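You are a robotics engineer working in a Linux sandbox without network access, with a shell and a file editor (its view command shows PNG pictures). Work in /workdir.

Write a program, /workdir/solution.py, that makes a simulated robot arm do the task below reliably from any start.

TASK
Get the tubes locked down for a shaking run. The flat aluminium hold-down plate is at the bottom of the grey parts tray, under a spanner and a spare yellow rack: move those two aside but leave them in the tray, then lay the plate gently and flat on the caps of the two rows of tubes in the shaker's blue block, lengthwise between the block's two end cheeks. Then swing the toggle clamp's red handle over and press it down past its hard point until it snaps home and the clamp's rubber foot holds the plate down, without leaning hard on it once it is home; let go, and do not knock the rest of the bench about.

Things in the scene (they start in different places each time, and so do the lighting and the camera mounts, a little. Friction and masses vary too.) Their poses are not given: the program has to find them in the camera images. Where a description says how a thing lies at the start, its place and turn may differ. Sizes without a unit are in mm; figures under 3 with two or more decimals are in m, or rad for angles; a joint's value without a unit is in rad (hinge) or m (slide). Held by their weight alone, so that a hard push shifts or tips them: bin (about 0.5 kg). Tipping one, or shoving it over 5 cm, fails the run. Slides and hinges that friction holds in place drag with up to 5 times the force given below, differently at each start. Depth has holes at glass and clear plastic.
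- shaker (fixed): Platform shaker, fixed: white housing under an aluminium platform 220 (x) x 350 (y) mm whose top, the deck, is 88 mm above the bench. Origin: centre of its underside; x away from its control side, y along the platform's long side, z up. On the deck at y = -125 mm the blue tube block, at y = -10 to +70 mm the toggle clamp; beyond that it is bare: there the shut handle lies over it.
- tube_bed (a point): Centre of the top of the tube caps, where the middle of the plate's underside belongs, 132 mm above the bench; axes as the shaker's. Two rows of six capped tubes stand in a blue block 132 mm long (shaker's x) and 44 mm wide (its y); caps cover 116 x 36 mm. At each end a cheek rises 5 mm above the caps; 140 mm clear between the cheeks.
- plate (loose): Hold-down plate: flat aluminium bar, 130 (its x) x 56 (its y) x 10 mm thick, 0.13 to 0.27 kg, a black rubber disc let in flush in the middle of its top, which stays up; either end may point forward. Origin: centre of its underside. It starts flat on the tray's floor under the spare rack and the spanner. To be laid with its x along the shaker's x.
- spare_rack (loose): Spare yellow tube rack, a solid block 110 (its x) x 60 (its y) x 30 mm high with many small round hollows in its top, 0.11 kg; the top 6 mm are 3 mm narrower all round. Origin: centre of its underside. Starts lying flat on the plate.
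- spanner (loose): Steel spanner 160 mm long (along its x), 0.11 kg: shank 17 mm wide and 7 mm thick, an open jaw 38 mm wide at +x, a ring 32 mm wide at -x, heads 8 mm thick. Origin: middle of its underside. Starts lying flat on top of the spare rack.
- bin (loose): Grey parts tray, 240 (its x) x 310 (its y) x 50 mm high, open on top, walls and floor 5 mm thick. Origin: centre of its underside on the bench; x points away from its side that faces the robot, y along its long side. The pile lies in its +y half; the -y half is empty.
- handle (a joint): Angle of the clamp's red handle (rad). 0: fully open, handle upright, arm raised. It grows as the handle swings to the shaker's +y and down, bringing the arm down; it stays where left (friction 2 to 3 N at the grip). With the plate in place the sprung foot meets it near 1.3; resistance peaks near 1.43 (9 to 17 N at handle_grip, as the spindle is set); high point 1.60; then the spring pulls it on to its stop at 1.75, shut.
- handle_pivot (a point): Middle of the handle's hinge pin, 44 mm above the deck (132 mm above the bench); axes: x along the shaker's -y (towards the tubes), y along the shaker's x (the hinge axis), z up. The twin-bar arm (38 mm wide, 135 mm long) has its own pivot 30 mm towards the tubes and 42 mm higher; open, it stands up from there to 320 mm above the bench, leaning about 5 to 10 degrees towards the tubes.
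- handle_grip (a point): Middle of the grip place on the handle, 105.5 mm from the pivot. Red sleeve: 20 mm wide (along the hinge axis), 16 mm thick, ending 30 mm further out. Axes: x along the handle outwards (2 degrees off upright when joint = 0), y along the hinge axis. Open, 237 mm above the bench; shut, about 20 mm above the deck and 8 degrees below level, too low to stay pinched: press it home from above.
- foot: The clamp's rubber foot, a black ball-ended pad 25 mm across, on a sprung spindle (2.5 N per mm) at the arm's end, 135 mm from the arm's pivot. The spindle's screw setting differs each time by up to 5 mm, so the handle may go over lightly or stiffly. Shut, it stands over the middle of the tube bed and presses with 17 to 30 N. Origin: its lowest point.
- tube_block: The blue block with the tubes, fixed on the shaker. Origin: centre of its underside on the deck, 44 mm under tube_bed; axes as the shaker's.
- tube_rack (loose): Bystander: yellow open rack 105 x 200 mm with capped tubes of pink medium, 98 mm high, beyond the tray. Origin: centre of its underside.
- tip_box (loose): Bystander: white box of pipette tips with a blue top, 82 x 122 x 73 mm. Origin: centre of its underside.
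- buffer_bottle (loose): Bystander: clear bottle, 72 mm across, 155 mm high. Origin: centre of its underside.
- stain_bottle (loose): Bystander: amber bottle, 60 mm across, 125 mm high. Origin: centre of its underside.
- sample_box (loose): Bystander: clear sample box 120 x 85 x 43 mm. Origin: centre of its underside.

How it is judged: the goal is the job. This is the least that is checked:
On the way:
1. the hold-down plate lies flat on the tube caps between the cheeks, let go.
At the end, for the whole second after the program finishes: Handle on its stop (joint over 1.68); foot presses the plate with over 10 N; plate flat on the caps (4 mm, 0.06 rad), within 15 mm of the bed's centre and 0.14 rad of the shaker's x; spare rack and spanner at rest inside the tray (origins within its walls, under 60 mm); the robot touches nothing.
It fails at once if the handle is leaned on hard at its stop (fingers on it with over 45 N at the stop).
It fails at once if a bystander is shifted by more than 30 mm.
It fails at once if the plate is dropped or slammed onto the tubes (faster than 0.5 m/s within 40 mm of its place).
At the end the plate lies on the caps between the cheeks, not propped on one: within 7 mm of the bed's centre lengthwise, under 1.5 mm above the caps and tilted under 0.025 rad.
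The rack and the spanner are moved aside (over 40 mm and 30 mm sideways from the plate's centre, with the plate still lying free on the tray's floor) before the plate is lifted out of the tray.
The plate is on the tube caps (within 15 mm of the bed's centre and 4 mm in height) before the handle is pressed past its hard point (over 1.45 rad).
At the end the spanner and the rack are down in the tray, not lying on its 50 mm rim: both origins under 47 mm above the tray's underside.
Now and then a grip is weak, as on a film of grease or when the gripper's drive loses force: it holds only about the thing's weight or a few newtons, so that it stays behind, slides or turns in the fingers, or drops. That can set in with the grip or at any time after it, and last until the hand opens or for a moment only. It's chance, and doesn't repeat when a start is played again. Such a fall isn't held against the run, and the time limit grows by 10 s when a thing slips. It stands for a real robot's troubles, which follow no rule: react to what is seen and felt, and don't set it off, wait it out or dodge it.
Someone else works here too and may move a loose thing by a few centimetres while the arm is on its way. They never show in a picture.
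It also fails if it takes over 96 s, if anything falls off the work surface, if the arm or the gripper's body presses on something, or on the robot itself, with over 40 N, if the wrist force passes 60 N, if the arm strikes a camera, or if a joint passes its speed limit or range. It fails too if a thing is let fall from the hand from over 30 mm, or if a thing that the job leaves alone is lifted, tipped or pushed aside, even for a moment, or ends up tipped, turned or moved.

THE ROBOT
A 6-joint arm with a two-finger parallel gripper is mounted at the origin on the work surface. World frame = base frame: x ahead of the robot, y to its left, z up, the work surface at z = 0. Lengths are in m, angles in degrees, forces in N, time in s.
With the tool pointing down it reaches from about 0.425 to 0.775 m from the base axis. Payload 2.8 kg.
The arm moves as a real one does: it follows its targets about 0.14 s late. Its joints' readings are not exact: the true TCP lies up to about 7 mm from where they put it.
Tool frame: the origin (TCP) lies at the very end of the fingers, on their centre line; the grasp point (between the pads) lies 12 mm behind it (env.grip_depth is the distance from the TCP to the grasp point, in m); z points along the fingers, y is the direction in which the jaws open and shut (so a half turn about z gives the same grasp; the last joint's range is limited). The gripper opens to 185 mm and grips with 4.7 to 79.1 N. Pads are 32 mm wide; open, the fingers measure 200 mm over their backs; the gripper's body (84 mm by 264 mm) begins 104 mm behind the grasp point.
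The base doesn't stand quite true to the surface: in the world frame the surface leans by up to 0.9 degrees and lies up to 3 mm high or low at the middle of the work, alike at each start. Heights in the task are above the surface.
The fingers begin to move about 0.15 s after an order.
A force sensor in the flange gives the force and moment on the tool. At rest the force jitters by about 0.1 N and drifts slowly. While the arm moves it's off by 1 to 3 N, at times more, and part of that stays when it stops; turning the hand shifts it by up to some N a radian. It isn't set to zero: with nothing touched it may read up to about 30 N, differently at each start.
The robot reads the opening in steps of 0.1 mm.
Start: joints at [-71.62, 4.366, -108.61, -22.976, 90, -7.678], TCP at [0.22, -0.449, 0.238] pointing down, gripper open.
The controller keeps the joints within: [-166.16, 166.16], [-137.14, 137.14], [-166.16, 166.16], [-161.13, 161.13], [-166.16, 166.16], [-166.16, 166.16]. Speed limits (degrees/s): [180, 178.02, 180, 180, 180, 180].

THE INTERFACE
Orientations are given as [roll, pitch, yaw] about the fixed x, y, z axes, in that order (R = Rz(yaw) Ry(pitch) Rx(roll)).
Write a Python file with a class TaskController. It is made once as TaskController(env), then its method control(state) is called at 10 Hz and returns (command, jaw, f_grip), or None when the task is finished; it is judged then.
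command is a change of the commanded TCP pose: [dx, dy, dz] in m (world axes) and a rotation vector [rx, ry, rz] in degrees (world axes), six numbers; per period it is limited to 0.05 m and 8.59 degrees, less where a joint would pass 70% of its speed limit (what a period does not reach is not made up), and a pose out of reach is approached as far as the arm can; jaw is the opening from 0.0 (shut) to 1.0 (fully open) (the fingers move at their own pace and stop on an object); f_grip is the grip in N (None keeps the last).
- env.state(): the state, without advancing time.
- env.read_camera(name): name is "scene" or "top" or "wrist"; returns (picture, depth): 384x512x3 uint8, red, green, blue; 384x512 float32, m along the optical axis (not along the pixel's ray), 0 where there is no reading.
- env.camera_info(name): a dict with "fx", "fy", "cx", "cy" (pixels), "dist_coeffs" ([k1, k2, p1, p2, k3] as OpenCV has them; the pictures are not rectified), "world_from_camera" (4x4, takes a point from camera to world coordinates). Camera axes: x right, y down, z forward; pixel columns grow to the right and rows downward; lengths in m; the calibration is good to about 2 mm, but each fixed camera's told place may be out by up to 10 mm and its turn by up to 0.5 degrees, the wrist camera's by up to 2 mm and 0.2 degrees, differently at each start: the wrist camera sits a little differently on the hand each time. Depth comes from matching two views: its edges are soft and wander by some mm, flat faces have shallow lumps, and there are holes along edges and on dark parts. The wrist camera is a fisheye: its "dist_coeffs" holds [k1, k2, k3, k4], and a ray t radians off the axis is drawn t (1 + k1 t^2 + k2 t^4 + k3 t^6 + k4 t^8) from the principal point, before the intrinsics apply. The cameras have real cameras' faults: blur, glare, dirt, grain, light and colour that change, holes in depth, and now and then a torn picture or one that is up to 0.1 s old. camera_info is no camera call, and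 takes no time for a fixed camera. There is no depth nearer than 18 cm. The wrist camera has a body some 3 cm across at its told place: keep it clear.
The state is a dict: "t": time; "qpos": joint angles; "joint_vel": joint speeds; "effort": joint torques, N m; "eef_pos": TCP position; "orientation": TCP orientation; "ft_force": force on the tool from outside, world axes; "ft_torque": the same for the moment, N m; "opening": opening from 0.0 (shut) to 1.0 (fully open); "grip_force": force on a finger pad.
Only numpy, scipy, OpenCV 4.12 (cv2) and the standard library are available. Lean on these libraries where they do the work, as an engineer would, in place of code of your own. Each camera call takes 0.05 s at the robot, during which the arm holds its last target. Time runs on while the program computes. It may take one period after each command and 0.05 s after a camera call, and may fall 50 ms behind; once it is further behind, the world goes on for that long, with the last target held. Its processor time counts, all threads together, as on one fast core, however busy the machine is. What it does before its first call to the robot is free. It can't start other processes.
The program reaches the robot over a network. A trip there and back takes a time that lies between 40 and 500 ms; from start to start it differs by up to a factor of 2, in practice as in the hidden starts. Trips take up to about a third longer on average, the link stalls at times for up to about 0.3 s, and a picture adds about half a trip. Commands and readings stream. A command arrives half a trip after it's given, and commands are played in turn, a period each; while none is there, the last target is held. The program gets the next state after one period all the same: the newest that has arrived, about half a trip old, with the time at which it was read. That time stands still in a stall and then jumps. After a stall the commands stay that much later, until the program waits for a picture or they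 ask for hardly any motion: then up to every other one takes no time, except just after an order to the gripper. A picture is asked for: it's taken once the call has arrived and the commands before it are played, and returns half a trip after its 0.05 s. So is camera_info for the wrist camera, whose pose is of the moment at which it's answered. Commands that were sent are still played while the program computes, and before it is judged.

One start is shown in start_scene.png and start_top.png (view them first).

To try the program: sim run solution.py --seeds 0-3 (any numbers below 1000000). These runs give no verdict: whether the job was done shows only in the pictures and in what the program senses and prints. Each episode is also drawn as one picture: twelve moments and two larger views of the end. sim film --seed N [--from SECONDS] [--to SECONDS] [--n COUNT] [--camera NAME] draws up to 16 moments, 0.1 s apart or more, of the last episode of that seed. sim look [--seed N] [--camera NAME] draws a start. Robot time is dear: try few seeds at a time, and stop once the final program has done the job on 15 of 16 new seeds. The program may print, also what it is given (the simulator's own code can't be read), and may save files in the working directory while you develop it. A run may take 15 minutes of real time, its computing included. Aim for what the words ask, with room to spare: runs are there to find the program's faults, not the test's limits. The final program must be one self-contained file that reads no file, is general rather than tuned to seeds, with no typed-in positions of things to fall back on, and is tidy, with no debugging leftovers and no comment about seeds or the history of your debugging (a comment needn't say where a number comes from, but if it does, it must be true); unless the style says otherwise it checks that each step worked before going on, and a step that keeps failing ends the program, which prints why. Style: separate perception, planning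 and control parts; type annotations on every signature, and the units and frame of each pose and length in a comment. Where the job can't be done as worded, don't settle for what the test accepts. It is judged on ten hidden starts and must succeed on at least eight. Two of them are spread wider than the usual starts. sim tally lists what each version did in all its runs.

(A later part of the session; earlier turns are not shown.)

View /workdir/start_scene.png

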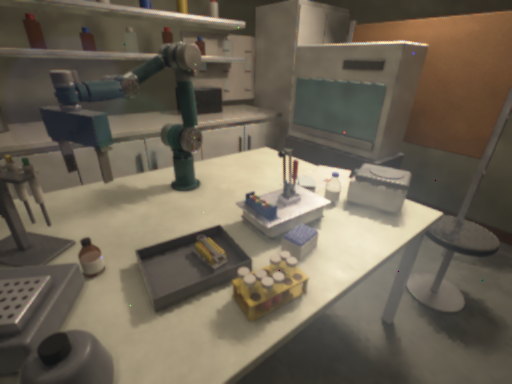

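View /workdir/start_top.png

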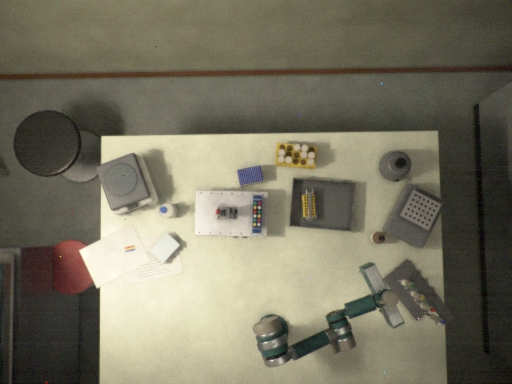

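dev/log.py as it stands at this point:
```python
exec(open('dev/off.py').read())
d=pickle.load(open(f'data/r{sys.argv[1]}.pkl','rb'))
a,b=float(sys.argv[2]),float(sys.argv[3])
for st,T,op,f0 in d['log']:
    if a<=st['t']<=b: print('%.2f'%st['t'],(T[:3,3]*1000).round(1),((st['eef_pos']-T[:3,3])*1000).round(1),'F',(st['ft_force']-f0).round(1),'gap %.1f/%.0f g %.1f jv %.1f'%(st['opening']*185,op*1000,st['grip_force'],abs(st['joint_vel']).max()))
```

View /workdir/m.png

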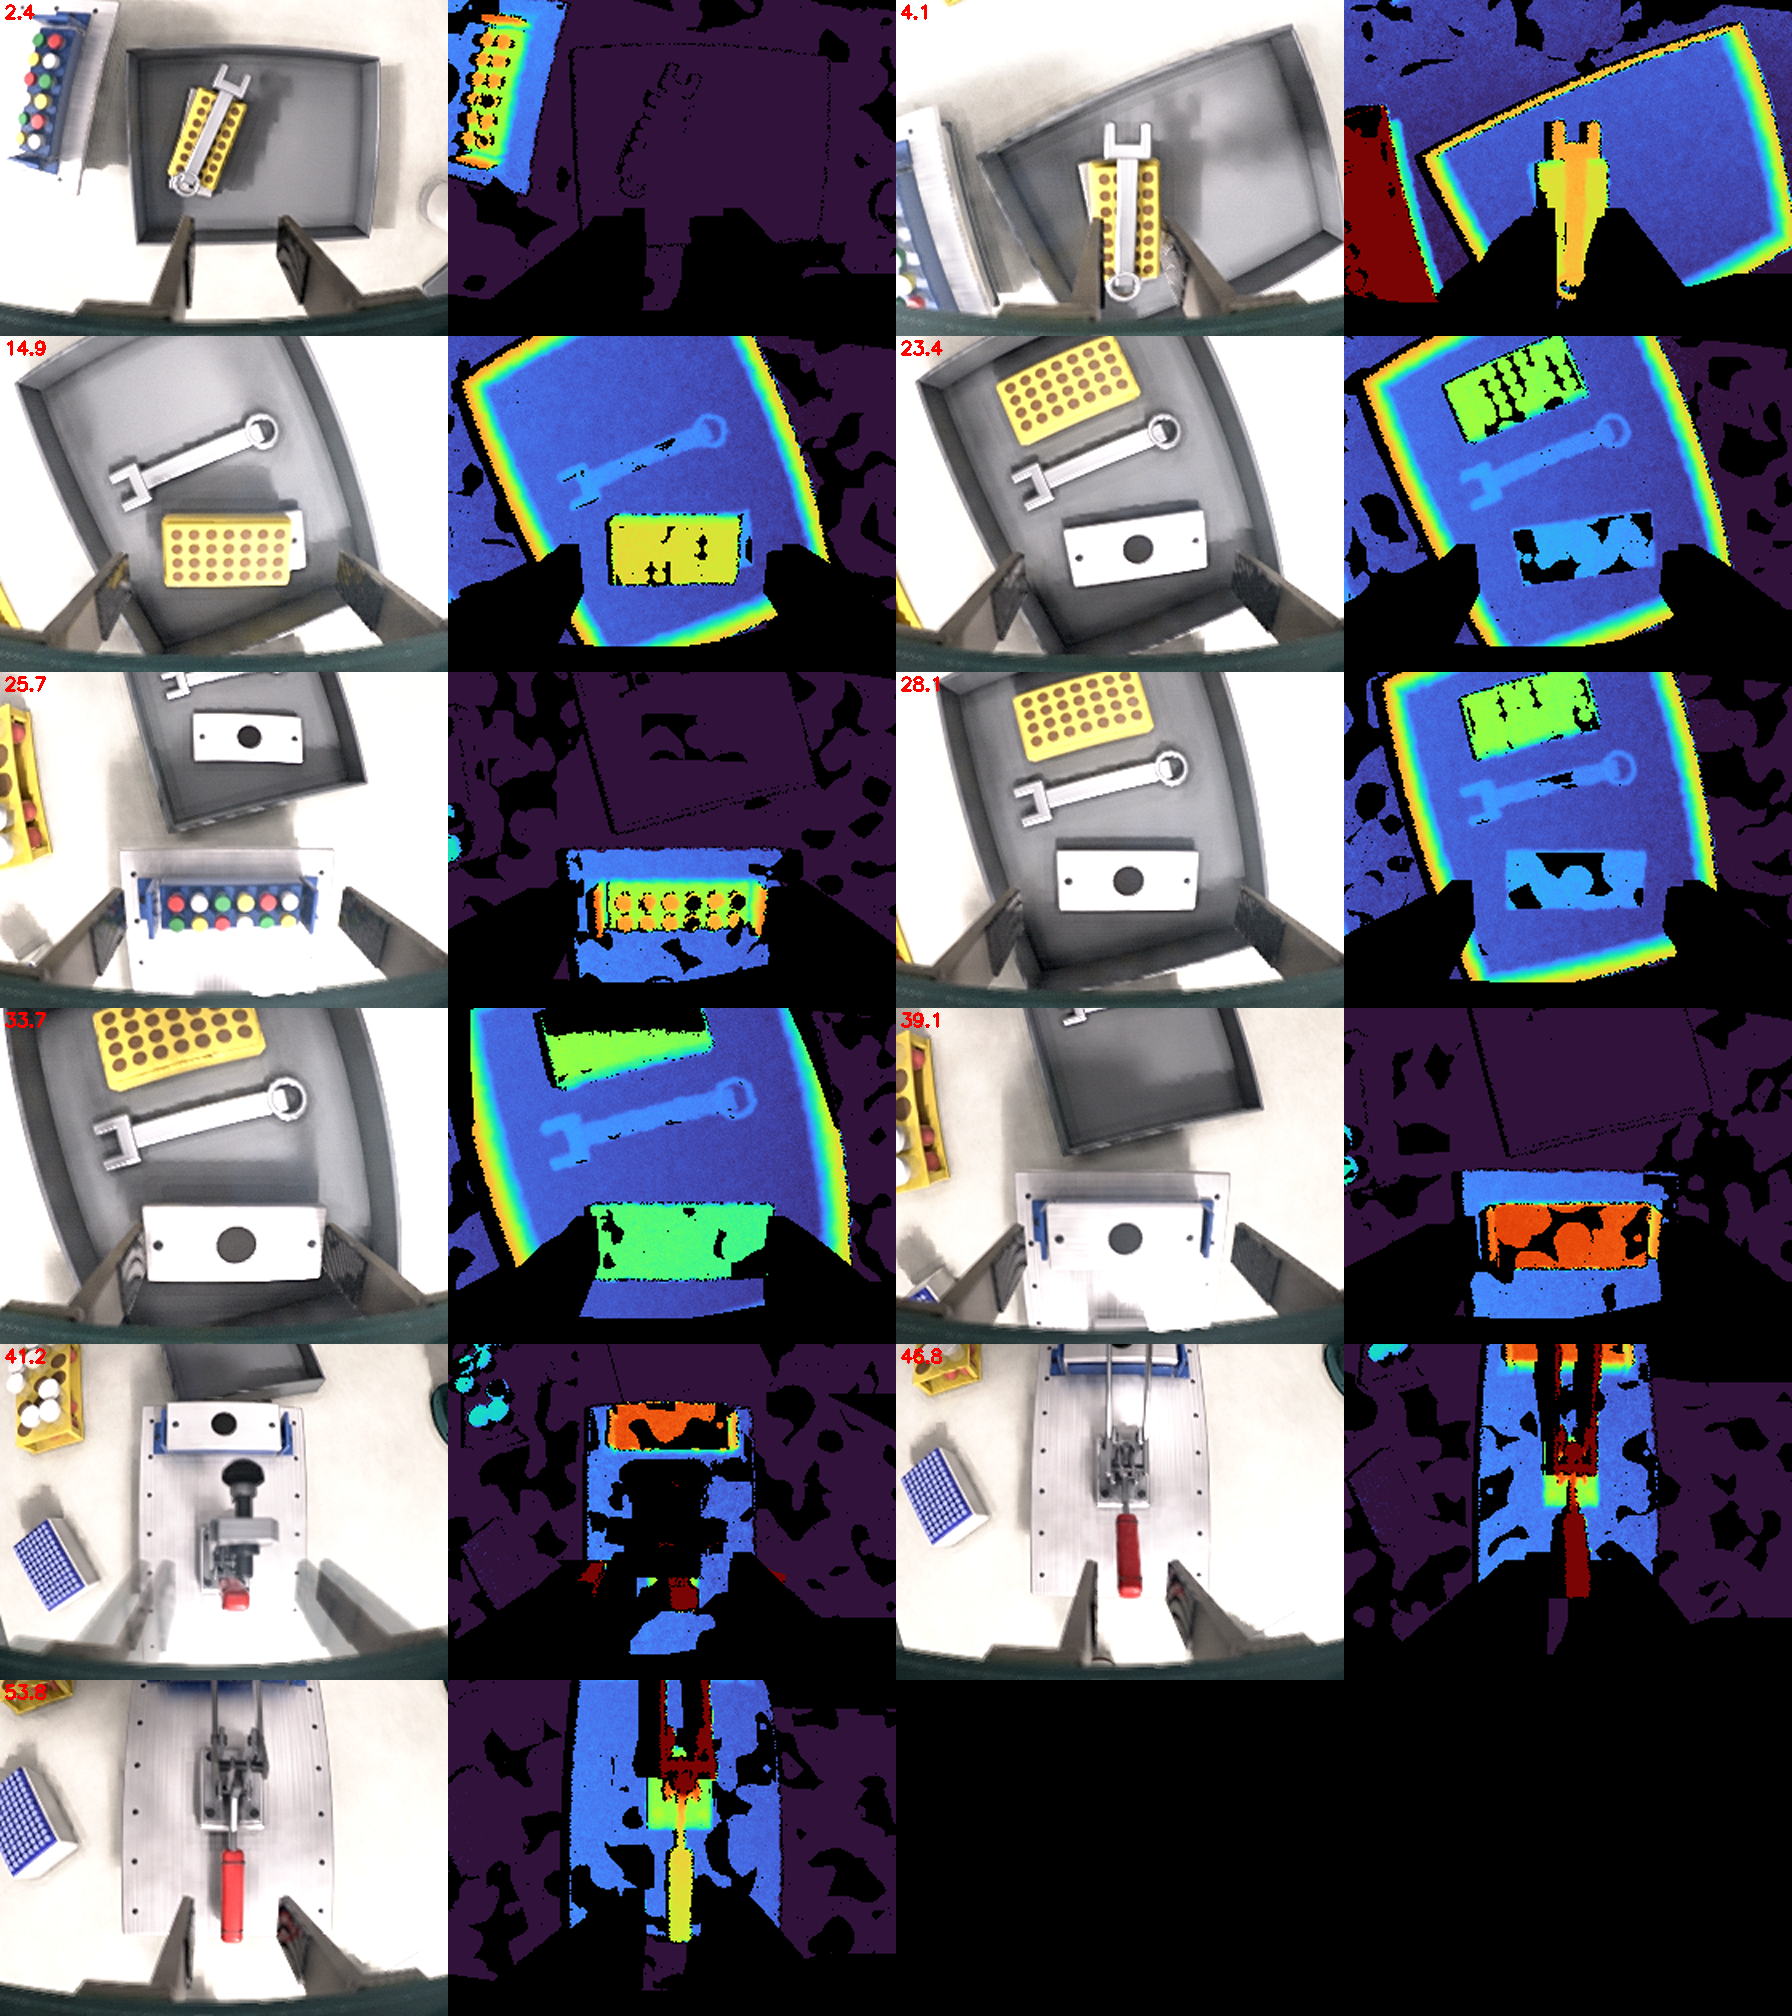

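```bash
cd /workdir; cat > dev/h.py <<'E'
exec(open('dev/off.py').read())
d,fx,V=load(sys.argv[1]); img=np.full((900,900,3),255,'u1')
sh=V[-1].shaker; piv=sh@S.frame(y=S.PIVOT_Y,z=S.PIVOT_Z)
for v in [v for v in V if S.to_local(sh,v.tool[:3,3])[1]>0]:
    r,g,b=np.moveaxis(v.rgb,2,0); m=(r>1.6*g)&(r>1.6*b)
    P=S.to_local(piv,v.points[m]); P=P[(abs(P[:,0])<0.005)&(P[:,1]>-0.03)]
    for p in P: cv2.circle(img,(int(100+p[1]*5000),int(720-p[2]*5000)),1,(0,0,255),-1)
    rr=np.hypot(P[:,1],P[:,2]); Q=P[(rr>0.075)&(rr<0.125)]
    dk=S.points_over(v,sh@S.frame(y=0.12,z=S.DECK_Z),0.1,0.05,-0.008,0.008)
    print(v.t,len(Q),'deck',np.median(dk[:,2]) if len(dk) else None,S.find_handle(v,sh))
    if len(Q)>20:
        c=Q[:,1:].mean(0); u=np.linalg.svd(Q[:,1:]-c)[2][0]; u*=np.sign(u@c); print('  dir',np.arctan2(*u),'offset of face (+ = leading)',c@[u[1],-u[0]],'c',c)
for a in range(0,900,50): cv2.line(img,(a,0),(a,900),(220,220,220)); cv2.line(img,(0,a+20),(900,a+20),(220,220,220))
cv2.circle(img,(100,720),5,(0,0,0)); cv2.imwrite('m.png',img)
E
python3 dev/h.py 7465; python3 dev/log.py 7465 51.5 53
```

View /workdir/m.png

```text
41.1917 1 deck 2.0138274e-05 (0.08680628687265468, 0.0008997233482004497)
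46.825 222 deck 0.00028787885 (1.0030288293817735, 0.0013516195407619475)
  dir 0.852239958099837 offset of face (+ = leading) 0.004613998856039577 c [0.0795 0.0634]
53.775 258 deck -0.00025914417 (1.7705563589304407, 0.0008633635743345467)
  dir 1.6276504133772707 offset of face (+ = leading) 0.0024182489399843955 c [ 0.0992 -0.0081]
51.55 [574.3 287.1 134.6] [0.6 0.5 6.2] F [3.1 0.3 6.8] gap 0.4/0 g 3.5 jv 2.1
51.66 [574.4 287.  133.4] [0.6 0.6 6.1] F [3.4 0.2 6.1] gap 0.4/0 g 3.3 jv 2.0
51.75 [574.4 287.  132.2] [0.6 0.7 6.2] F [ 3.6 -0.1  6. ] gap 0.4/0 g 3.2 jv 2.1
51.86 [574.4 286.9 131. ] [0.5 0.8 6. ] F [ 3.9 -0.1  5.6] gap 0.4/0 g 3.0 jv 2.0
51.96 [574.4 286.8 129.8] [0.5 0.9 6. ] F [ 3.7 -0.   4.6] gap 0.4/0 g 2.8 jv 2.1
52.06 [574.4 286.7 128.7] [0.5 0.9 5.9] F [4.2 0.3 4.6] gap 0.4/0 g 2.6 jv 2.0
52.16 [574.4 286.6 127.5] [0.5 1.  5.9] F [ 4.6 -0.   4. ] gap 0.4/0 g 2.4 jv 2.0
52.26 [574.4 286.6 132.3] [ 0.3  0.9 -0.3] F [4.7 0.4 3.4] gap 0.4/0 g 2.2 jv 1.6
52.36 [574.4 286.6 144.8] [ -0.1   0.8 -14.4] F [4.  0.8 3. ] gap 0.4/0 g 2.0 jv 1.7
52.46 [574.4 286.6 160.2] [ -0.5   0.6 -31.3] F [3.5 0.5 3.2] gap 0.4/0 g 1.8 jv 0.7
52.56 [574.4 286.6 172.7] [ -0.8   0.5 -43.9] F [4.9 1.1 4.6] gap 0.4/0 g 1.9 jv 4.5
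52.65 [574.4 286.6 177.5] [ -4.2  -1.1 -47.6] F [ 0.3 -0.2 -3.1] gap 0.4/0 g 0.0 jv 20.0
52.76 [574.4 286.6 177.5] [ -4.   -1.  -34.4] F [ 0.6  0.7 -1.4] gap 0.4/60 g 0.0 jv 22.0
52.86 [574.4 286.6 177.5] [ -2.6  -0.3 -19.5] F [1.  0.2 0.1] gap 0.4/60 g 0.0 jv 19.5
52.96 [574.4 286.6 177.5] [-1.9  0.  -8.9] F [ 0.2 -0.4  0.6] gap 0.4/60 g 0.0 jv 11.4
```

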